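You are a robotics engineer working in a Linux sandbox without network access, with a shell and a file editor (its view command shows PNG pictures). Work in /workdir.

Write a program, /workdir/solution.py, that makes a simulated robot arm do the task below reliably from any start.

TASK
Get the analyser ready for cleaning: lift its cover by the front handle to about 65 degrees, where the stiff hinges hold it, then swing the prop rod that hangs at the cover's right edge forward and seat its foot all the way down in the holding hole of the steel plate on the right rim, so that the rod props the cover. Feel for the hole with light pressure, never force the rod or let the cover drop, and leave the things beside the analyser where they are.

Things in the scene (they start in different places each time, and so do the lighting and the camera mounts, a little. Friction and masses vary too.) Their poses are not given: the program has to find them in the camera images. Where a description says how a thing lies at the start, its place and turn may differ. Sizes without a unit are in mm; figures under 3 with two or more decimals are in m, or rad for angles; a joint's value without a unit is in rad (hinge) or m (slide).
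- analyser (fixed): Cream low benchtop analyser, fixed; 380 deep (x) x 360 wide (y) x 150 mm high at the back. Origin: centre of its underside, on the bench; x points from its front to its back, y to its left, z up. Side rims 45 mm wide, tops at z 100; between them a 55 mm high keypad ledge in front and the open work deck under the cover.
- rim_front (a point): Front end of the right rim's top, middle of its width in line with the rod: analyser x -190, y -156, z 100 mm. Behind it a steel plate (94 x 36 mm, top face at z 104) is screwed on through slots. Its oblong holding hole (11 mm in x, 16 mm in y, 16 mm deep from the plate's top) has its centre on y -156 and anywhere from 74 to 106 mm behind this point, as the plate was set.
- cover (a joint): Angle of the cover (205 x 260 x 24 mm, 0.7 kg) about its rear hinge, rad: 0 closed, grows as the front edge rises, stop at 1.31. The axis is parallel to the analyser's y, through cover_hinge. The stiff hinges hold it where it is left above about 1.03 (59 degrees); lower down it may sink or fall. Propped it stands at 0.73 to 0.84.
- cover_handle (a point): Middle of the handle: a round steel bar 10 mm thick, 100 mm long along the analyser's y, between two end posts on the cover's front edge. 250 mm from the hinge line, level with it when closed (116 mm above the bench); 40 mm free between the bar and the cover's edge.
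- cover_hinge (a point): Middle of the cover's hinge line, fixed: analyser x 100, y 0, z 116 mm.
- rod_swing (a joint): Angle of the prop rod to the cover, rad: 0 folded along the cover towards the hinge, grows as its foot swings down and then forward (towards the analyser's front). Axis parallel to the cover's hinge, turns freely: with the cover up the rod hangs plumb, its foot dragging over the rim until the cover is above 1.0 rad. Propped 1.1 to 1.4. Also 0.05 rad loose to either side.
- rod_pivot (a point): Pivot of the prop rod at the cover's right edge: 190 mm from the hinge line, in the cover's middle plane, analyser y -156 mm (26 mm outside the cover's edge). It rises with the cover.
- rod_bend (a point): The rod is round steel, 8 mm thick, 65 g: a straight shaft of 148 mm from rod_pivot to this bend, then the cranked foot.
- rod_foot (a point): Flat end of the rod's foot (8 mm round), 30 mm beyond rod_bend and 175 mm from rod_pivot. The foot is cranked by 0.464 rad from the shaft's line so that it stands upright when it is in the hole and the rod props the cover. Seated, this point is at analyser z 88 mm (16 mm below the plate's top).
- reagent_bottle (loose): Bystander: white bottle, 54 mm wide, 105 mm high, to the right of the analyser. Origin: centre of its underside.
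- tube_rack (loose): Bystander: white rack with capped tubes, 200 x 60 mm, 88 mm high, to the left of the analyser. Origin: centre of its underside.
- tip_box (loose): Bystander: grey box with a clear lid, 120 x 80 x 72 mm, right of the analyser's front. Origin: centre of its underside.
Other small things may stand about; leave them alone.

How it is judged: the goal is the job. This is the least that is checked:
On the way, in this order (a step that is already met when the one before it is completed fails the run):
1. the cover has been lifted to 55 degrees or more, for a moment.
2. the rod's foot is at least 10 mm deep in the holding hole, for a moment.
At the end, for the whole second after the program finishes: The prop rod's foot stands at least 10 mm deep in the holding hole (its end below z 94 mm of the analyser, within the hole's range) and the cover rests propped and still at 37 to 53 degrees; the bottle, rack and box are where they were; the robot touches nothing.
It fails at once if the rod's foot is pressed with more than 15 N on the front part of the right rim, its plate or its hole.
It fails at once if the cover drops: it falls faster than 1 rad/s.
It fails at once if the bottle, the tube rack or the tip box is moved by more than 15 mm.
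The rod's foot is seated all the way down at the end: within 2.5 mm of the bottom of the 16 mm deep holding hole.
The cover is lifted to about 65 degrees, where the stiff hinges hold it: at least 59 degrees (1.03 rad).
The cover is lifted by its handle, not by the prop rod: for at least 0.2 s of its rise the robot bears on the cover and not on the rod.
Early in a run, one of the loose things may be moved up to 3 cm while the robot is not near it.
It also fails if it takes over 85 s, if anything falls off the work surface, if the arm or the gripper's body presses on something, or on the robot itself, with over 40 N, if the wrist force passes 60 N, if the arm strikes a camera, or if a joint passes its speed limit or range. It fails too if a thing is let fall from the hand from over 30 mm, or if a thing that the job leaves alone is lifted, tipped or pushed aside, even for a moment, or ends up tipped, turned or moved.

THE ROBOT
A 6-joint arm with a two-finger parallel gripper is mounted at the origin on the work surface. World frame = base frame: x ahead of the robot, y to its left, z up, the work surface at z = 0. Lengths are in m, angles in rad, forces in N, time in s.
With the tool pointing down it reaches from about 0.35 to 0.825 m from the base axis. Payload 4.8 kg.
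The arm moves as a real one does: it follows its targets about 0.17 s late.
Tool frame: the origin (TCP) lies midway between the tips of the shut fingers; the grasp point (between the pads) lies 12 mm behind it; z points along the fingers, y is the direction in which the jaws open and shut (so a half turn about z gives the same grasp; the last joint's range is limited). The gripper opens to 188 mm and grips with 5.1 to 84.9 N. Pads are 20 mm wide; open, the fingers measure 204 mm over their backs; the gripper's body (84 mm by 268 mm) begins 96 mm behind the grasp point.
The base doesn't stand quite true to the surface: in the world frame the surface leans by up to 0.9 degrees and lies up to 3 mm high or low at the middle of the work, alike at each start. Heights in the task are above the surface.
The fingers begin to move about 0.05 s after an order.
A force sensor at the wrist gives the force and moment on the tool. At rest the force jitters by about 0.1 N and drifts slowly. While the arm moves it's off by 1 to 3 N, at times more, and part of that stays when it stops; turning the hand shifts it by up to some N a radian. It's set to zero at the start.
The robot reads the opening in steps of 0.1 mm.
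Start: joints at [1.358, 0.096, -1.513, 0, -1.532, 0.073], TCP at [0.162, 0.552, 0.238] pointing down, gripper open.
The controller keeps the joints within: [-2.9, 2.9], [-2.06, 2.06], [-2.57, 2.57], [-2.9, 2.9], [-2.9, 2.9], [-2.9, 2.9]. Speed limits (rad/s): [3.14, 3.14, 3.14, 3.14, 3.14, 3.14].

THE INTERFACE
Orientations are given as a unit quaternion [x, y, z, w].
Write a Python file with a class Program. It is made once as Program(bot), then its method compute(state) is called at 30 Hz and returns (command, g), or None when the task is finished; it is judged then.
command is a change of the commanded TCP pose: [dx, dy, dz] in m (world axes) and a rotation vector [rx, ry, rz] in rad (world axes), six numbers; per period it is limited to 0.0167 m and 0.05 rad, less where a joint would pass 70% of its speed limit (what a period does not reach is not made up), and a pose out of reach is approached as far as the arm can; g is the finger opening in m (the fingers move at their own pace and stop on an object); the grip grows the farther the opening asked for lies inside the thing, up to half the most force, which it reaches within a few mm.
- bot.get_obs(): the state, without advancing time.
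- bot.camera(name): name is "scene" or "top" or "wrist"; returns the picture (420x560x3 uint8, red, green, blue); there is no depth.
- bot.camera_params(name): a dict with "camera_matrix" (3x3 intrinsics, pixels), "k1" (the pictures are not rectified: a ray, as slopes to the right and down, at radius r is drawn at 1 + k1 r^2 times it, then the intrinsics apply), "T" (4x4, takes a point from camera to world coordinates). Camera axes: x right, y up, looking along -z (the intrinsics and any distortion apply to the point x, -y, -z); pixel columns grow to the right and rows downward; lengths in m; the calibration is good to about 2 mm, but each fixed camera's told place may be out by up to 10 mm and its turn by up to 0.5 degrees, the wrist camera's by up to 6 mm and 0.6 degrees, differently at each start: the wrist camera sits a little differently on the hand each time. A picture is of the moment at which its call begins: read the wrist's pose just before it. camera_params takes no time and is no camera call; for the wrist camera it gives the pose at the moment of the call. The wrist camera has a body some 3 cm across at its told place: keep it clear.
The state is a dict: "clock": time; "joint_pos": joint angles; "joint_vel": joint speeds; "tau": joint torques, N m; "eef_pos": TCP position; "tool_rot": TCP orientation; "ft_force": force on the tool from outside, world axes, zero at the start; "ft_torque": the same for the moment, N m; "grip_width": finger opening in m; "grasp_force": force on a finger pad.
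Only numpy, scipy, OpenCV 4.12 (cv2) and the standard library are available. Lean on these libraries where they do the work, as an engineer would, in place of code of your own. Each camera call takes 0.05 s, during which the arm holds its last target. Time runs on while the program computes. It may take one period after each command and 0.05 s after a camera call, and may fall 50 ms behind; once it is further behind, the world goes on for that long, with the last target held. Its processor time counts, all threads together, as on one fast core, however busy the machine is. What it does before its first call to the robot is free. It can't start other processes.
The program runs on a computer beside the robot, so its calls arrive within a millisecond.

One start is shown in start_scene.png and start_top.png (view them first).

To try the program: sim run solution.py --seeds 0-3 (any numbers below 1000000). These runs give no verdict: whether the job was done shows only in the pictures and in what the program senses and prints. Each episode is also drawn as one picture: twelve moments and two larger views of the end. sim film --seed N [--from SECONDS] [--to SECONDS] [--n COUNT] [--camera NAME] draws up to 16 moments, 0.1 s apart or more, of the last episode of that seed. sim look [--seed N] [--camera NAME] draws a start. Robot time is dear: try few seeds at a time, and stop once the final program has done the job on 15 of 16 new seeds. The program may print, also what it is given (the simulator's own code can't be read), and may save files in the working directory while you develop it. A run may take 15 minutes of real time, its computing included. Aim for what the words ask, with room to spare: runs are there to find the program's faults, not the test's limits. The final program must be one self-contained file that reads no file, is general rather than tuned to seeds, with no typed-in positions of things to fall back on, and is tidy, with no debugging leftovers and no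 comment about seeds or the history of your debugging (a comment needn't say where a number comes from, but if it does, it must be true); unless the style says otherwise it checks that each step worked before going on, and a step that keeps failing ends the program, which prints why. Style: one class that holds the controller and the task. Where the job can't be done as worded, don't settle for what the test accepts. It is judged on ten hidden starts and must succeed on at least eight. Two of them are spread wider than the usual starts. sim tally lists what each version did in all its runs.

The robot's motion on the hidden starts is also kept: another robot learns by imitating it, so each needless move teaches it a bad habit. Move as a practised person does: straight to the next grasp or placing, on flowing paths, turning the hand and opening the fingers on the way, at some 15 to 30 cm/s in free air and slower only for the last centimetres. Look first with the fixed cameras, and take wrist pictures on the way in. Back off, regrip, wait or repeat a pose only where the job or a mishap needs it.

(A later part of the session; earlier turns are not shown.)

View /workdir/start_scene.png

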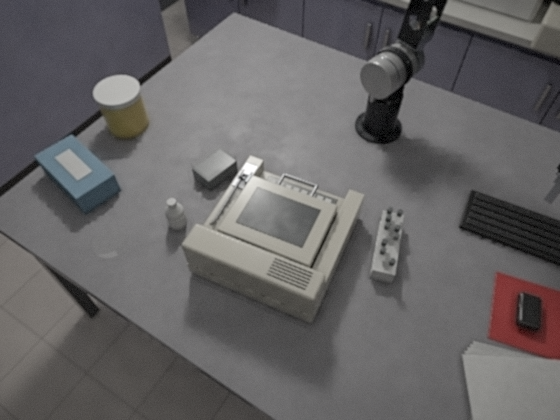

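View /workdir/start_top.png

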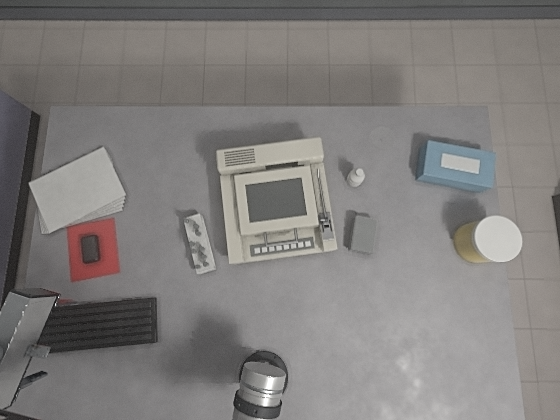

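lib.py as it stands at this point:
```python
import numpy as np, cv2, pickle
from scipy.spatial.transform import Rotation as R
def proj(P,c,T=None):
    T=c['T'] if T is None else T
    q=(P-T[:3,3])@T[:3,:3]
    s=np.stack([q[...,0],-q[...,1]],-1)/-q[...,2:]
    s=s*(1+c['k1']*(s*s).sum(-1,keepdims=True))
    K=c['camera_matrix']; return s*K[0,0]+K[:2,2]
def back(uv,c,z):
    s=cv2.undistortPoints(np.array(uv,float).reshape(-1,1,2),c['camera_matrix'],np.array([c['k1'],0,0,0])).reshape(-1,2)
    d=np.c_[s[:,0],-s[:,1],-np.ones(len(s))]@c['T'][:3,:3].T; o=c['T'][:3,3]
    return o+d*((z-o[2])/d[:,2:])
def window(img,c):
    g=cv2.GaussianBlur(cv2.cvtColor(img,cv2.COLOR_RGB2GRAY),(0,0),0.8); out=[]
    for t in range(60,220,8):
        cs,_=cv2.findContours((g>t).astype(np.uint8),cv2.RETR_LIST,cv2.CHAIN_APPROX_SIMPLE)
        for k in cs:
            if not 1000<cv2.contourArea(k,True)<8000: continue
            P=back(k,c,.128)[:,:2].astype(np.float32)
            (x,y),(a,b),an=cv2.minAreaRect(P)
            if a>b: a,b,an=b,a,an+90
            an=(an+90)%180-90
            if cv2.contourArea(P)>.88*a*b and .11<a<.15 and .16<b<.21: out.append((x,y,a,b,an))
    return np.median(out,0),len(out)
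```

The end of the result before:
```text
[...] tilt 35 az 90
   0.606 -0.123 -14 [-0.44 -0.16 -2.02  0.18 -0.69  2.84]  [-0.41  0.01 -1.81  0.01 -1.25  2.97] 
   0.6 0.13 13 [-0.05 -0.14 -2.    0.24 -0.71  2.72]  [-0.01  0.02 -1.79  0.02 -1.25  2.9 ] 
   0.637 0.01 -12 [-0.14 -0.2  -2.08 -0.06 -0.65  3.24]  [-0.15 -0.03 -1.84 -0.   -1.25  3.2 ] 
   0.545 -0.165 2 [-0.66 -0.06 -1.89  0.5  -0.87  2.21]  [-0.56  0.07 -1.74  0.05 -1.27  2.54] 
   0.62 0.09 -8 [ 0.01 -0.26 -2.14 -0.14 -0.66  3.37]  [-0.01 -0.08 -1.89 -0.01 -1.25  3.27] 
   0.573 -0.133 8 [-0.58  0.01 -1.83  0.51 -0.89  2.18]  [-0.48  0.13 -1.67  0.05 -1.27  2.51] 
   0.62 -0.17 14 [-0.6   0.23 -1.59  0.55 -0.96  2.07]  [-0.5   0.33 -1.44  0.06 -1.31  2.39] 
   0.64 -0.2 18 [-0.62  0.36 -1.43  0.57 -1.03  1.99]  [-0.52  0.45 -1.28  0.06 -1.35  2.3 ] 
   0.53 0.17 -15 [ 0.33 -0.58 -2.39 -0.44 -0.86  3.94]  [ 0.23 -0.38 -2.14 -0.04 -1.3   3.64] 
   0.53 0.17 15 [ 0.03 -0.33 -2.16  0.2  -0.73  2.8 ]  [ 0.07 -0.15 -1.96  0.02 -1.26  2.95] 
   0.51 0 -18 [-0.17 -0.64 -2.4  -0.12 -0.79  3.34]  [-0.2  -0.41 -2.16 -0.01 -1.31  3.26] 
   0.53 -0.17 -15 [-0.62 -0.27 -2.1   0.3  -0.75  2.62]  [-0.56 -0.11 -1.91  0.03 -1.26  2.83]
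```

```bash
cd /workdir; cat > solution.py <<'E'
"""Lift the analyser's cover by its handle and prop it with its rod."""
import cv2
import numpy as np
from scipy.interpolate import CubicSpline
from scipy.optimize import least_squares
from scipy.spatial.transform import Rotation

# The analyser, in its own frame (m, rad). Rectangles are x from, x to, y from, y to, z.
WINDOW = (-0.070, 0.060, -0.095, 0.095, 0.1285)
KEYPAD = (-0.175, -0.135, -0.110, 0.110, 0.056)
HINGE = np.array([0.100, 0.0, 0.116])
HANDLE_RADIUS, HANDLE_THICKNESS = 0.250, 0.010
PIVOT_RADIUS, ROD_Y, ROD_THICKNESS = 0.190, -0.156, 0.008
SHAFT, FOOT, CRANK = 0.148, 0.030, 0.464
FOOT_END = np.array([FOOT * np.sin(CRANK), 0.0, -SHAFT - FOOT * np.cos(CRANK)])
PLUMB = FOOT ** 2 * np.sin(CRANK) / (SHAFT + FOOT) ** 2
PLATE_Z, SEAT_Z = 0.104, 0.088
HOLE_RANGE = (-0.116, -0.084)
COVER_UP = np.radians(65)

# The hand.
DOWN = Rotation.from_matrix([[0, -1, 0], [-1, 0, 0], [0, 0, -1]])
PAD = np.array([0.0, 0.0, -0.012])
OPENING = 0.044
ROD_GRIP, ROD_TURN, ROD_TILT = 0.105, -0.6, 0.78
LAG = 0.2
MAX_STEP, MAX_TURN = 0.016, 0.048


class Failure(Exception):
    """A step did not work; the message says why."""


def transform(v):
    T = np.eye(4)
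    T[:3, :3], T[:3, 3] = cv2.Rodrigues(v[3:])[0], v[:3]
    return T


def project(points, T, lens):
    q = (points - T[:3, 3]) @ T[:3, :3]
    slope = q[:, :2] * [1, -1] / np.maximum(-q[:, 2:], 1e-3)
    slope *= 1 + lens["k1"] * np.minimum((slope ** 2).sum(1, keepdims=True), 2)
    K = lens["camera_matrix"]
    return slope * K.diagonal()[:2] + K[:2, 2]


def unproject(pixels, T, lens, z):
    slope = cv2.undistortPoints(np.array(pixels, float).reshape(-1, 1, 2), lens["camera_matrix"],
                                np.array([lens["k1"], 0, 0, 0])).reshape(-1, 2)
    rays = np.c_[slope * [1, -1], -np.ones(len(slope))] @ T[:3, :3].T
    return T[:3, 3] + rays * (z - T[2, 3]) / rays[:, 2:]


def outline(rect, count=14):
    x0, x1, y0, y1, z = rect
    corners = np.array([[x0, y0, z], [x1, y0, z], [x1, y1, z], [x0, y1, z]])
    sides = np.roll(corners, -1, 0) - corners
    points = corners[:, None] + np.linspace(0.08, 0.92, count)[:, None] * sides[:, None]
    return points.reshape(-1, 3), np.repeat(np.sign(sides), count, 0)


def limit(v, size):
    return v * min(1.0, size / (np.linalg.norm(v) + 1e-12))


def ease(u):
    u = np.clip(u, 0, 1)
    return u * u * (3 - 2 * u)


def on_cover(radius, angle, y=0.0):
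    return HINGE + [-radius * np.cos(angle), y, radius * np.sin(angle)]


def rod_angles(x, z):
    dx, dz = HINGE[0] - x, z - HINGE[2]
    span, length = np.hypot(dx, dz), np.linalg.norm(FOOT_END)
    cover = np.arctan2(dz, dx) + np.arccos(
        (span ** 2 + PIVOT_RADIUS ** 2 - length ** 2) / (2 * span * PIVOT_RADIUS))
    pivot = on_cover(PIVOT_RADIUS, cover)
    return cover, np.arctan2(pivot[0] - x, pivot[2] - z) + np.arctan2(FOOT_END[0], -FOOT_END[2])


class Program:
    def __init__(self, bot):
        self.bot = bot
        self.state = bot.get_obs()
        self.position = self.state["eef_pos"].copy()
        self.rotation = Rotation.from_quat(self.state["tool_rot"])
        self.opening = self.state["grip_width"]
        self.sent = []
        self.offset = np.zeros(6)
        self.free = True
        self.rough = np.eye(4)
        self.fit = np.zeros(12)
        self.aim = np.zeros(6)
        self.edges = []
        self.lens = bot.camera_params("wrist")
        self.steps = self.task()

    def compute(self, state):
        self.state = state
        try:
            pose = next(self.steps)
        except StopIteration:
            return None
        except Failure as failure:
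            print("Stopped:", failure)
            return None
        return self.command(pose), self.opening

    # Motion

    def command(self, pose):
        self.pose = pose
        self.aim += 0.2 * (self.fit[:6] - self.aim)
        frame = self.rough @ transform(self.aim)
        rotation = Rotation.from_matrix(frame[:3, :3]) * Rotation.from_euler("YZX", pose[3:]) * DOWN
        position = frame[:3, :3] @ pose[:3] + frame[:3, 3] - rotation.apply(PAD)
        if self.free:
            self.learn_offset()
        step = limit(position - self.offset[:3] - self.position, MAX_STEP)
        rotation = rotation * Rotation.from_rotvec(-self.offset[3:])
        turn = limit((rotation * self.rotation.inv()).as_rotvec(), MAX_TURN)
        self.position = self.position + step
        self.rotation = Rotation.from_rotvec(turn) * self.rotation
        self.sent = self.sent[-12:] + [(self.now(), self.position, self.rotation)]
        return np.r_[step, turn]

    def learn_offset(self):
        if len(self.sent) < 13:
            return
        _, position, rotation = min(self.sent, key=lambda s: abs(s[0] + LAG - self.now()))
        turn = rotation.inv() * Rotation.from_quat(self.state["tool_rot"])
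        error = np.r_[self.state["eef_pos"] - position, turn.as_rotvec()]
        travel = np.linalg.norm(self.sent[-1][1] - self.sent[0][1])
        self.offset += 0.15 / (1 + (travel / 0.008) ** 2) * (error - self.offset)

    def now(self):
        return self.state["clock"]

    def during(self, duration):
        start, t = self.now(), 0.0
        while t < duration:
            t = self.now() - start + 1 / 30
            yield min(t, duration)

    def hold(self, duration):
        for _ in self.during(duration):
            yield self.pose

    def follow(self, path, duration, looks=(), max_force=25.0):
        looks, start, t = list(looks), self.now() - 1 / 30, 0.0
        while t < duration:
            if looks and t >= looks[0][0]:
                looks.pop(0)[1]()
            if np.linalg.norm(self.state["ft_force"]) > max_force:
                raise Failure("the hand met more resistance than it should")
            t = self.now() - start
            yield path(min(t, duration))

    def glide(self, legs, looks=()):
        times = np.cumsum([0] + [duration for duration, _ in legs])
        path = CubicSpline(times, [self.pose] + [pose for _, pose in legs], bc_type="clamped")
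        yield from self.follow(path, times[-1], [(times[-1] - t, look) for t, look in looks])

    def frame(self):
        return self.rough @ transform(self.fit[:6])

    def hand(self):
        frame = self.frame()
        rotation = Rotation.from_quat(self.state["tool_rot"])
        point = (self.state["eef_pos"] + rotation.apply(PAD) - frame[:3, 3]) @ frame[:3, :3]
        return point, Rotation.from_matrix(frame[:3, :3].T) * rotation

    def grip(self, thickness, squeeze, name):
        self.opening = thickness - squeeze
        yield from self.hold(0.45)
        if self.state["grasp_force"] < 2 or abs(self.state["grip_width"] - thickness) > 0.003:
            raise Failure(f"the fingers did not get hold of the {name}")

    # Vision

    def find_window(self, name):
        lens = self.bot.camera_params(name)
        grey = cv2.GaussianBlur(self.bot.camera(name)[..., 0], (0, 0), 0.8)
        x0, x1, y0, y1, z = WINDOW
        found = []
        for level in range(50, 230, 10):
            contours, _ = cv2.findContours((grey > level).astype(np.uint8), cv2.RETR_LIST,
                                           cv2.CHAIN_APPROX_SIMPLE)
            for contour in contours:
                if len(contour) < 4 or not 800 < cv2.contourArea(contour, True) < 9000:
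                    continue
                flat = unproject(contour, lens["T"], lens, z)[:, :2].astype(np.float32)
                centre, (depth, width), angle = cv2.minAreaRect(flat)
                if depth > width:
                    depth, width, angle = width, depth, angle + 90
                if (abs(depth - (x1 - x0)) < 0.015 and abs(width - (y1 - y0)) < 0.015
                        and cv2.contourArea(flat) > 0.88 * depth * width):
                    found.append([*centre, np.radians((angle + 90) % 180 - 90)])
        return [np.median(found, 0)] if found else []

    def locate(self):
        for _ in range(3):
            found = self.find_window("top") + self.find_window("scene")
            if found:
                x, y, yaw = np.mean(found, 0)
                self.rough = transform(np.array([x, y, 0, 0, 0, yaw]))
                self.rough[:3, 3] -= self.rough[:3, 0] * np.mean(WINDOW[:2])
                self.state = self.bot.get_obs()
                return
        raise Failure("the fixed cameras do not show the analyser")

    def picture(self):
        told = self.bot.camera_params("wrist")["T"]
        image = self.bot.camera("wrist")
        self.state = self.bot.get_obs()
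        grey = cv2.cvtColor(image, cv2.COLOR_RGB2GRAY).astype(np.float32)
        return cv2.GaussianBlur(grey, (0, 0), 0.8), np.linalg.solve(self.rough, told)

    @staticmethod
    def viewpoint(told, fit):
        return np.linalg.solve(transform(fit[:6]), told @ transform(fit[6:]))

    def find_edges(self, grey, told, rects, reach):
        T = self.viewpoint(told, self.fit)
        points, along = map(np.vstack, zip(*map(outline, rects)))
        pixels = project(points, T, self.lens)
        normals = (project(points + 1e-3 * along, T, self.lens) - pixels)[:, ::-1] * [-1, 1]
        normals /= np.linalg.norm(normals, axis=1, keepdims=True)
        lines = pixels[:, None] + np.arange(-reach - 1, reach + 2)[:, None] * normals[:, None]
        profile = cv2.remap(grey, lines.astype(np.float32), None, cv2.INTER_CUBIC,
                            borderMode=cv2.BORDER_REPLICATE)
        rise = profile[:, 2:] - profile[:, :-2]
        peak = rise[:, 1:-1].argmax(1) + 1
        a, b, c = (rise[np.arange(len(peak)), peak + k] for k in (-1, 0, 1))
        pixels += (peak - reach + 0.5 * (a - c) / np.minimum(a - 2 * b + c, -1e-3))[:, None] * normals
        good = (b > 12) & (b >= a) & (b >= c) & self.in_view(pixels)
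        return told, points[good], pixels[good], normals[good]

    @staticmethod
    def in_view(pixels):
        column, row = pixels.T
        return (abs(column - 280) < 274) & (row > 6) & (row < np.where(abs(column - 275) < 125, 222, 275))

    def adjust(self, edges):
        spread = np.repeat([0.006, 0.003, 0.01, 0.004, 0.007], [2, 1, 3, 3, 3])

        def residuals(fit):
            inverse, mount = np.linalg.inv(transform(fit[:6])), transform(fit[6:])
            misses = np.concatenate([
                ((project(points, inverse @ told @ mount, self.lens) - pixels) * normals).sum(1)
                for told, points, pixels, normals in edges])
            return np.r_[misses / 0.3, fit / spread]

        result = least_squares(residuals, self.fit, loss="soft_l1", x_scale=spread, ftol=1e-3, max_nfev=15)
        self.fit = result.x
        self.agreeing = np.sum(abs(result.fun[:-12]) < 2)

    def look_at_cover(self):
        grey, told = self.picture()
        if not self.edges:
            coarse = self.find_edges(grey, told, [WINDOW], 18)
            if len(coarse[1]) < 20:
                return
            self.adjust([coarse])
        self.edges.append(self.find_edges(grey, told, [WINDOW, KEYPAD], 5))
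        self.adjust(self.edges)

    def look_at_plate(self):
        grey, told = self.picture()

    # The task

    def task(self):
        self.locate()
        point, rotation = self.hand()
        heading = (rotation * DOWN.inv()).as_euler("ZYX")[0] % (2 * np.pi)
        self.pose = np.r_[point, 0, heading, 0]
        yield from self.take_handle()
        yield from self.lift_cover()
        yield from self.take_rod()
        yield from self.swing_rod()

    @staticmethod
    def handle_pose(angle):
        return np.r_[on_cover(HANDLE_RADIUS, angle) - [0, 0, 0.005], 0, 0, 0]

    def take_handle(self):
        grasp = self.handle_pose(0)
        over = grasp + [-0.01, 0.05, 0.135, 0, 0.6, 0]
        self.opening = OPENING
        travel = np.linalg.norm(over[:3] - self.pose[:3]) / 0.21
        yield from self.glide([(travel, over), (0.85, grasp + [0, 0, 0.05, 0, 0.04, 0]), (0.9, grasp)],
                              [(t, self.look_at_cover) for t in (1.65, 1.2, 0.7)])
        self.look_at_cover()
        self.free = False
        yield from self.grip(HANDLE_THICKNESS, 0.001, "handle")

    def lift_cover(self):
        duration = 2.6
        yield from self.follow(lambda t: self.handle_pose(COVER_UP * ease(t / duration)), duration,
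                               [(t, self.look_at_plate) for t in (1.3, 1.7)])
        yield from self.hold(LAG)
        self.opening = OPENING
        yield from self.hold(0.15)

    def rod_pose(self, cover, swing):
        point = on_cover(PIVOT_RADIUS, cover, ROD_Y) - ROD_GRIP * np.array([np.sin(swing), 0, np.cos(swing)])
        return np.r_[point, swing, ROD_TURN, ROD_TILT]

    @staticmethod
    def backed_off(pose, distance):
        return pose + np.r_[Rotation.from_euler("YZX", pose[3:]).apply([0, 0, distance]), 0, 0, 0]

    def take_rod(self):
        self.free = True
        grasp = self.rod_pose(COVER_UP, PLUMB)
        clear = self.pose + [-0.003, -0.035, 0.032, 0, -0.04, 0.08]
        beside = np.r_[on_cover(PIVOT_RADIUS, COVER_UP, ROD_Y) + [-0.04, -0.03, 0.035], 0.7 * grasp[3:]]
        yield from self.glide([(0.55, clear), (0.8, beside), (0.65, self.backed_off(grasp, 0.045)), (0.8, grasp)],
                              [(t, self.look_at_plate) for t in (2.0,1.6,1.2, 0.8, 0.4)])
        for _ in range(10):
            self.look_at_plate()
            yield self.pose
        self.free = False
        yield from self.grip(ROD_THICKNESS, 0.002, "rod")
        self.look_at_plate()

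    def swing_rod(self):
        start = (on_cover(PIVOT_RADIUS, COVER_UP) + Rotation.from_euler("y", PLUMB).apply(FOOT_END))[::2]
        foot = CubicSpline([0, 0.9, 1.8], [start, [-0.04, 0.122], [-0.1, 0.114]], bc_type="clamped")
        yield from self.follow(lambda t: self.rod_pose(*rod_angles(*foot(t))), 1.8,[(1.1,self.look_at_plate)])
        yield from self.hold(1)
        self.look_at_plate()
E
cat > harness.txt <<'E'

import pickle as _pk, time as _tm
_Base = Program
class _Bot:
    def __init__(s,b): s.b=b; s.pics=[]; s.get_obs=b.get_obs; s.camera_params=b.camera_params
    def camera(s,n):
        o=s.b.get_obs(); c=s.b.camera_params(n); im=s.b.camera(n); s.pics.append((n,o,c,im)); return im
class Program(_Base):
    def __init__(s,bot): super().__init__(_Bot(bot)); s._log=[]
    def compute(s,st):
        t=_tm.process_time(); r=super().compute(st); t=_tm.process_time()-t
        g=s.steps; names=[]
        while g is not None and g.gi_frame is not None: names.append(g.__name__); g=g.gi_yieldfrom
        p,q=s.hand()
        s._log.append(dict(st=st,pose=getattr(s,'pose',None),hand=p,rot=q.as_quat(),fit=s.fit.copy(),off=s.offset.copy(),cpu=t,ph='/'.join(names[1:]),F=st['ft_force']@s.frame()[:3,:3],M=st['ft_torque']@s.frame()[:3,:3]))
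        if r is None:
            _pk.dump(dict(pics=s.bot.pics,log=s._log,rough=s.rough,fit=s.fit,extra={k:v for k,v in vars(s).items() if k in('hole','holes','sightings','edges','agreeing')}),open('/workdir/d/rSEED.pkl','wb'))
        return r
E
cat > go.sh <<'E'
#!/bin/bash
# usage: go.sh seed... ; EDIT = optional sed script applied to the test copy
for s in "$@"; do rm -f d/r$s.pkl; (sed "${EDIT:-}" solution.py; sed s/SEED/last/ harness.txt) > dev.py; sim run dev.py --seeds $s-$s | grep -v '^1 run'; mv d/rlast.pkl d/r$s.pkl; done
E
cat > show.py <<'E'
import sys; from lib import *
np.set_printoptions(precision=1,suppress=True,linewidth=220,floatmode='fixed')
d=pickle.load(open(f'd/r{sys.argv[1]}.pkl','rb'));t0=float(sys.argv[2]);n=int(sys.argv[3])
for i,l in enumerate(d['log']):
    s=l['st']
    if s['clock']>=t0 and (i%n==0 or l['cpu']>.02): print('%.2f'%s['clock'],l['ph'][:22],l['pose'][:3]*1e3,l['hand']*1e3,'F',l['F'],'M',l['M']*10,'%.1f %.0fN'%(s['grip_width']*1e3,s['grasp_force']),l['off'][:3]*1e3,*(('cpu %.3f'%l['cpu'],l['fit']*1e3) if l['cpu']>.02 else ()))
I=[p[3] for p in d['pics'] if p[0]=='wrist'];I+=[I[0]*0]*(-len(I)%4)
cv2.imwrite('d/z.png',np.vstack([np.hstack(I[r:r+4])[:320] for r in range(0,len(I),4)])[...,::-1])
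E
chmod +x go.sh; ./go.sh 0; python3 show.py 0 2.5 5
```

View /workdir/d/z.png

```text
seed 0: ran (16.89 s, 0.06 s of it while the program computed)
  peaks (forces smoothed over 0.04 s; joint_speed as a share of its limit): {'wrist_N': 10.05, 'joint_speed': 0.26}
seed 0 drawn, picture: /workdir/pics/film_14_0.png
2.60 take_handle/glide/foll [-225.5  143.9  278.1] [-257.3  178.8  282.3] F [ 0.5 -2.1 -0.6] M [-0.3 -0.4 -0.1] 44.0 0N [ 0.1 -0.2  0.2]
2.77 take_handle/glide/foll [-202.4  113.9  272.3] [-231.3  146.1  278.9] F [ 1.6  1.2 -1.5] M [-0.4 -0.5 -0.1] 44.0 0N [ 0.1 -0.2  0.2]
2.93 take_handle/glide/foll [-182.8   86.7  264.4] [-208.0  115.7  273.6] F [ 0.9 -0.2  0.3] M [-0.6 -0.5 -0.1] 44.0 0N [ 0.1 -0.2  0.2]
3.10 take_handle/glide/foll [-167.4   63.0  254.0] [-188.1   88.0  266.1] F [1.4 0.3 0.6] M [-0.6 -0.5 -0.0] 44.0 0N [ 0.1 -0.3  0.2]
3.27 take_handle/glide/foll [-156.7   43.4  241.0] [-172.1   63.6  256.2] F [ 1.1 -1.4  0.9] M [-0.7 -0.3 -0.1] 44.0 0N [ 0.0 -0.3  0.2]
3.37 take_handle/glide/foll [-151.1   29.4  227.2] [-158.1   45.8  248.0] F [ 0.6 -2.6 -0.4] M [-0.9 -0.3 -0.1] 44.0 0N [ 0.0 -0.3  0.2] cpu 0.023 [-0.7  2.7 -0.4  5.7 -3.7 10.8  0.4  0.9  0.9  2.7 -2.3 -6.2]
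3.48 take_handle/glide/foll [-149.6   24.2  220.6] [-154.3   38.7  244.3] F [ 0.0 -0.5 -0.1] M [-0.8 -0.1 -0.1] 44.0 0N [ 0.0 -0.3  0.2]
3.65 take_handle/glide/foll [-147.9   13.6  203.3] [-148.9   22.9  228.4] F [-0.2 -1.8 -0.8] M [-0.8 -0.2  0.0] 44.0 0N [ 0.0 -0.4  0.2]
3.82 take_handle/glide/foll [-148.6    4.4  180.3] [-150.9    7.8  204.8] F [ 1.6 -1.3 -0.1] M [-1.0 -0.2 -0.2] 44.0 0N [-0.0 -0.4  0.3]
4.03 take_handle/glide/foll [-149.8    0.4  163.3] [-151.1    1.0  188.0] F [-0.6 -1.3  0.3] M [-0.8  0.1 -0.0] 44.0 0N [-0.0 -0.5  0.4]
4.20 take_handle/glide/foll [-150.6   -1.6  147.8] [-150.6   -3.1  170.2] F [ 0.9 -2.0  0.5] M [-0.8 -0.1 -0.2] 44.0 0N [-0.0 -0.6  0.5]
4.42 take_handle/glide/foll [-150.8   -2.1  130.8] [-149.9   -4.2  149.7] F [-1.1 -1.4 -0.4] M [-0.8  0.2 -0.0] 44.0 0N [-0.0 -0.7  0.5]
4.58 take_handle/glide/foll [-150.6   -1.5  120.9] [-149.2   -3.9  134.6] F [ 0.2 -1.6 -0.5] M [-0.7 -0.1 -0.2] 44.0 0N [-0.0 -0.7  0.6]
4.75 take_handle/glide/foll [-150.2   -0.6  114.1] [-149.2   -3.8  123.0] F [-0.1 -2.3  0.1] M [-1.0  0.1 -0.1] 44.0 0N [ 0.0 -0.9  0.6]
4.92 take_handle/glide/foll [-150.0   -0.0  111.1] [-149.0   -2.2  115.4] F [ 0.3 -1.3 -0.2] M [-0.7  0.1 -0.2] 44.0 0N [ 0.1 -1.1  0.6]
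5.13 take_handle/grip/hold [-150.0   -0.0  111.0] [-148.7   -0.8  111.1] F [-0.3 -1.7 -0.5] M [-0.8 -0.0 -0.1] 43.1 0N [ 0.2 -1.2  0.6]
5.30 take_handle/grip/hold [-150.0   -0.0  111.0] [-148.9   -0.5  110.2] F [ 0.2 -1.6 -0.1] M [-0.8 -0.1 -0.1] 13.4 0N [ 0.2 -1.2  0.6]
5.47 take_handle/grip/hold [-150.0   -0.0  111.0] [-149.9   -0.7  110.0] F [-0.1 -1.3  2.2] M [-0.3  0.4 -0.1] 9.6 23N [ 0.2 -1.2  0.6]
5.63 lift_cover/follow [-150.0    0.0  113.2] [-149.9   -0.7  110.0] F [-0.1 -1.2  3.9] M [-0.1  0.5 -0.1] 9.6 23N [ 0.2 -1.2  0.6]
5.80 lift_cover/follow [-149.8    0.0  121.5] [-149.9   -0.6  110.2] F [ 0.3 -2.1 -5.9] M [-2.5 -0.6 -0.1] 9.6 23N [ 0.2 -1.2  0.6]
5.97 lift_cover/follow [-148.8    0.0  135.1] [-149.8   -0.7  115.7] F [ 2.5 -2.1 -5.6] M [-2.4 -2.5 -0.1] 9.6 23N [ 0.2 -1.2  0.6]
6.13 lift_cover/follow [-146.4    0.0  153.1] [-149.0   -0.7  130.5] F [ 0.0 -2.5 -6.5] M [-2.6  1.0  0.1] 9.6 23N [ 0.2 -1.2  0.6]
6.30 lift_cover/follow [-141.8    0.0  174.3] [-146.8   -0.8  149.0] F [-0.3 -3.6 -7.7] M [-3.1  0.6  0.3] 9.6 23N [ 0.2 -1.2  0.6]
6.47 lift_cover/follow [-134.5    0.0  197.6] [-142.6   -1.0  170.4] F [-0.4 -2.7 -6.0] M [-2.5  0.7  0.4] 9.6 23N [ 0.2 -1.2  0.6]
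6.63 lift_cover/follow [-124.2    0.0  221.7] [-135.0   -1.0  195.9] F [-0.0 -5.8 -8.8] M [-10.2  -1.6   0.5] 9.6 23N [ 0.2 -1.2  0.6]
6.80 lift_cover/follow [-110.8    0.0  245.3] [-125.2   -1.2  219.9] F [ 1.1 -5.9 -7.0] M [-9.8  0.3  0.4] 9.6 23N [ 0.2 -1.2  0.6]
7.02 lift_cover/follow [-90.0   0.0 273.5] [-109.4   -1.4  248.6] F [ 1.0 -5.9 -7.7] M [-9.9  0.2  0.5] 9.6 23N [ 0.2 -1.2  0.6]
7.18 lift_cover/follow [-72.2   0.0 292.2] [-92.8  -1.5 271.8] F [ 0.4 -5.1 -7.3] M [-10.1  -0.2   0.4] 9.6 23N [ 0.2 -1.2  0.6]
7.40 lift_cover/follow [-49.0   0.0 311.7] [-71.9  -1.7 294.9] F [ 0.4 -5.4 -8.4] M [-10.5  -0.4   0.5] 9.6 23N [ 0.2 -1.2  0.6]
7.57 lift_cover/follow [-32.8   0.0 322.8] [-53.7  -1.8 311.0] F [-0.0 -5.2 -8.3] M [-10.4   2.3   0.7] 9.6 23N [ 0.2 -1.2  0.6]
7.73 lift_cover/follow [-19.3   0.0 330.7] [-37.4  -2.0 323.1] F [-1.7 -4.9 -6.8] M [-10.2   4.6   0.6] 9.6 23N [ 0.2 -1.2  0.6]
7.90 lift_cover/follow [-10.0   0.0 335.5] [-23.8  -2.0 331.8] F [-1.9 -4.8 -5.3] M [-10.2   6.1   0.5] 9.6 23N [ 0.2 -1.2  0.6]
8.07 lift_cover/follow [ -5.8   0.0 337.5] [-13.3  -2.1 337.7] F [-4.5 -4.5 -1.0] M [-8.9 11.8  0.3] 9.6 23N [ 0.2 -1.2  0.6]
8.23 lift_cover/hold [ -5.7   0.0 337.6] [ -8.1  -2.1 340.3] F [-4.4 -5.1 -0.3] M [-8.8 11.9  0.4] 9.6 23N [ 0.2 -1.2  0.6]
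8.40 lift_cover/hold [ -5.7   0.0 337.6] [ -6.8  -2.0 341.0] F [-5.9 -6.0  1.1] M [-5.4  6.5 -0.1] 10.5 0N [ 0.2 -1.2  0.6]
8.57 take_rod/glide/follow [ -5.7  -0.8 339.7] [ -4.5   5.6 340.4] F [ 0.4  0.7 -0.6] M [ 1.1  0.2 -0.1] 39.7 0N [1.1 0.4 1.9]
8.73 take_rod/glide/follow [ -6.0  -6.7 349.7] [ -4.1   1.1 339.6] F [ 0.7 -0.2 -0.4] M [ 0.0 -0.1 -0.2] 43.9 0N [1.6 1.1 2.3]
8.90 take_rod/glide/follow [ -7.2 -20.0 362.4] [ -5.1  -7.7 346.5] F [ 0.2 -1.5 -0.7] M [-0.5 -0.0 -0.2] 44.0 0N [1.7 0.9 2.3]
9.07 take_rod/glide/follow [ -9.5 -43.0 371.6] [ -6.5 -20.7 358.4] F [-0.5 -1.6  0.3] M [-0.7  0.1 -0.1] 44.0 0N [1.7 0.8 2.3]
9.23 take_rod/glide/follow [-13.0 -75.2 373.2] [ -8.6 -42.2 367.9] F [-0.2 -0.5 -0.3] M [-1.2  0.2 -0.1] 44.0 0N [1.7 0.7 2.2]
9.45 take_rod/glide/follow [ -17.7 -122.5  364.3] [-12.7 -82.6 370.8] F [-0.1 -1.6  0.9] M [-3.4  0.6 -0.1] 44.0 0N [1.7 0.7 2.2]
9.62 take_rod/glide/follow [ -20.2 -156.4  349.5] [ -15.7 -120.3  366.8] F [ 2.1 -1.0  1.0] M [-4.5  0.6 -0.2] 44.0 0N [1.7 0.7 2.2]
9.83 take_rod/glide/follow [ -20.1 -187.6  320.6] [ -20.6 -169.2  347.6] F [-1.1 -2.5 -0.8] M [-7.4  3.0  0.1] 44.0 0N [1.7 0.6 2.2]
10.00 take_rod/glide/follow [ -16.7 -197.1  292.4] [ -19.3 -188.8  325.4] F [-0.7 -0.1 -1.4] M [-7.1  2.9 -0.3] 44.0 0N [1.7 0.6 2.2]
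10.22 take_rod/glide/follow [  -9.2 -194.8  253.5] [ -17.5 -207.5  289.8] F [-2.7 -2.4 -1.1] M [-8.9  5.0 -0.0] 44.0 0N [1.7 0.5 2.2]
10.38 take_rod/glide/follow [  -2.4 -186.8  226.6] [ -11.3 -206.4  259.6] F [-0.7 -1.7 -1.7] M [-8.2  5.1 -0.1] 44.0 0N [1.6 0.5 2.2]
10.60 take_rod/glide/follow [   5.8 -175.1  201.7] [  -2.8 -196.8  224.7] F [ 0.6 -1.5 -1.6] M [-8.5  5.4 -0.3] 44.0 0N [1.6 0.4 2.2]
10.77 take_rod/glide/follow [  11.0 -167.4  190.9] [   3.4 -186.8  205.2] F [-1.2 -1.9 -0.9] M [-8.5  6.0 -0.1] 44.0 0N [1.6 0.2 2.2]
10.98 take_rod/glide/follow [  15.9 -159.9  184.6] [  11.1 -171.4  189.4] F [ 0.2 -1.4 -1.2] M [-8.5  5.5 -0.2] 44.0 0N [1.5 0.1 2.2]
11.15 take_rod/glide/follow [  17.9 -156.7  183.3] [  15.8 -162.3  184.5] F [-0.9 -1.3 -1.2] M [-8.3  5.6 -0.1] 44.0 0N [ 1.5 -0.0  2.2]
11.32 take_rod [  18.4 -156.0  183.2] [  18.5 -154.6  181.5] F [ 0.3  0.5 -0.8] M [-7.1  4.9  0.1] 44.0 0N [1.6 0.1 2.0]
11.73 take_rod [  18.4 -156.0  183.2] [  18.3 -156.0  180.5] F [-0.0 -1.1 -0.5] M [-8.2  5.2 -0.1] 44.0 0N [1.6 0.3 0.8]
12.15 take_rod/grip/hold [  18.4 -156.0  183.2] [  18.4 -157.4  181.8] F [ 0.1 -1.0 -0.7] M [-8.2  5.4 -0.1] 44.0 0N [ 1.5 -0.0 -0.5]
12.32 take_rod/grip/hold [  18.4 -156.0  183.2] [  18.7 -157.9  183.6] F [-0.4 -0.8 -0.7] M [-8.0  5.5 -0.0] 25.4 0N [ 1.5 -0.0 -0.5]
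12.48 take_rod/grip/hold [  18.4 -156.0  183.2] [  18.0 -157.4  184.1] F [-2.0  0.5 -1.4] M [-8.7  6.9  2.9] 7.3 42N [ 1.5 -0.0 -0.5]
12.70 swing_rod/follow [  18.2 -156.0  183.4] [  17.7 -157.3  184.1] F [-1.5 -0.3 -1.9] M [-9.4  7.4  2.3] 7.3 42N [ 1.5 -0.0 -0.5]
12.87 swing_rod/follow [  15.8 -156.0  185.3] [  16.7 -157.4  184.1] F [-1.1  0.8 -1.1] M [-7.4  6.0  2.0] 7.3 42N [ 1.5 -0.0 -0.5]
13.03 swing_rod/follow [  10.2 -156.0  187.9] [  12.0 -158.3  184.7] F [-2.0  1.1 -7.9] M [-16.7  12.8   3.1] 7.3 42N [ 1.5 -0.0 -0.5]
13.20 swing_rod/follow [   1.1 -156.0  190.1] [   7.6 -158.6  187.3] F [-2.0  1.6 -7.3] M [-16.1  11.1   3.0] 7.3 42N [ 1.5 -0.0 -0.5]
13.37 swing_rod/follow [ -10.8 -156.0  191.4] [   0.3 -158.9  189.8] F [-1.9  2.3 -7.6] M [-15.0   9.4   2.9] 7.3 42N [ 1.5 -0.0 -0.5]
13.53 swing_rod/follow [ -24.2 -156.0  191.3] [  -8.9 -158.9  192.4] F [-0.7  3.3 -4.2] M [-10.2   3.7   0.0] 7.3 42N [ 1.5 -0.0 -0.5]
13.70 swing_rod/follow [ -37.8 -156.0  189.7] [ -20.3 -159.2  193.7] F [ 1.8  1.2 -2.5] M [-9.4  0.6 -3.3] 7.3 42N [ 1.5 -0.0 -0.5]
13.92 swing_rod/follow [ -53.7 -156.0  186.1] [ -38.1 -158.6  190.7] F [ 0.6 -0.2 -1.9] M [-9.5 -0.3 -3.1] 7.3 42N [ 1.5 -0.0 -0.5]
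14.08 swing_rod/follow [ -63.4 -156.0  183.1] [ -49.8 -158.8  188.7] F [ 0.8  0.8 -1.4] M [-10.5  -0.6  -3.5] 7.3 42N [ 1.5 -0.0 -0.5]
14.25 swing_rod/follow [ -70.0 -156.0  180.8] [ -59.7 -158.7  186.0] F [ 1.5  0.1 -2.8] M [-11.2  -1.2  -3.8] 7.3 42N [ 1.5 -0.0 -0.5]
14.42 swing_rod/follow [ -72.7 -156.0  179.7] [ -67.8 -158.2  182.6] F [ 1.3 -0.5 -2.6] M [-11.6  -1.2  -3.5] 7.3 42N [ 1.5 -0.0 -0.5]
14.58 swing_rod/hold [ -72.7 -156.0  179.7] [ -71.6 -157.9  180.9] F [ 0.9 -0.7 -2.8] M [-12.1  -1.1  -3.7] 7.3 42N [ 1.5 -0.0 -0.5]
14.75 swing_rod/hold [ -72.7 -156.0  179.7] [ -72.4 -157.7  180.5] F [ 0.8 -1.0 -2.5] M [-12.2  -1.3  -3.7] 7.3 42N [ 1.5 -0.0 -0.5]
14.92 swing_rod/hold [ -72.7 -156.0  179.7] [ -72.6 -157.7  180.4] F [ 1.0 -1.1 -2.6] M [-12.2  -1.3  -3.8] 7.3 42N [ 1.5 -0.0 -0.5]
15.08 swing_rod/hold [ -72.7 -156.0  179.7] [ -72.7 -157.7  180.4] F [ 0.8 -0.9 -2.5] M [-12.2  -1.3  -3.9] 7.3 42N [ 1.5 -0.0 -0.5]
15.25 swing_rod/hold [ -72.7 -156.0  179.7] [ -72.7 -157.6  180.3] F [ 0.9 -1.0 -2.4] M [-12.3  -1.4  -3.7] 7.3 42N [ 1.5 -0.0 -0.5]
15.42 swing_rod/hold [ -72.7 -156.0  179.7] [ -72.7 -157.6  180.4] F [ 0.7 -1.2 -2.5] M [-12.4  -1.4  -3.7] 7.3 42N [ 1.5 -0.0 -0.5]
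```

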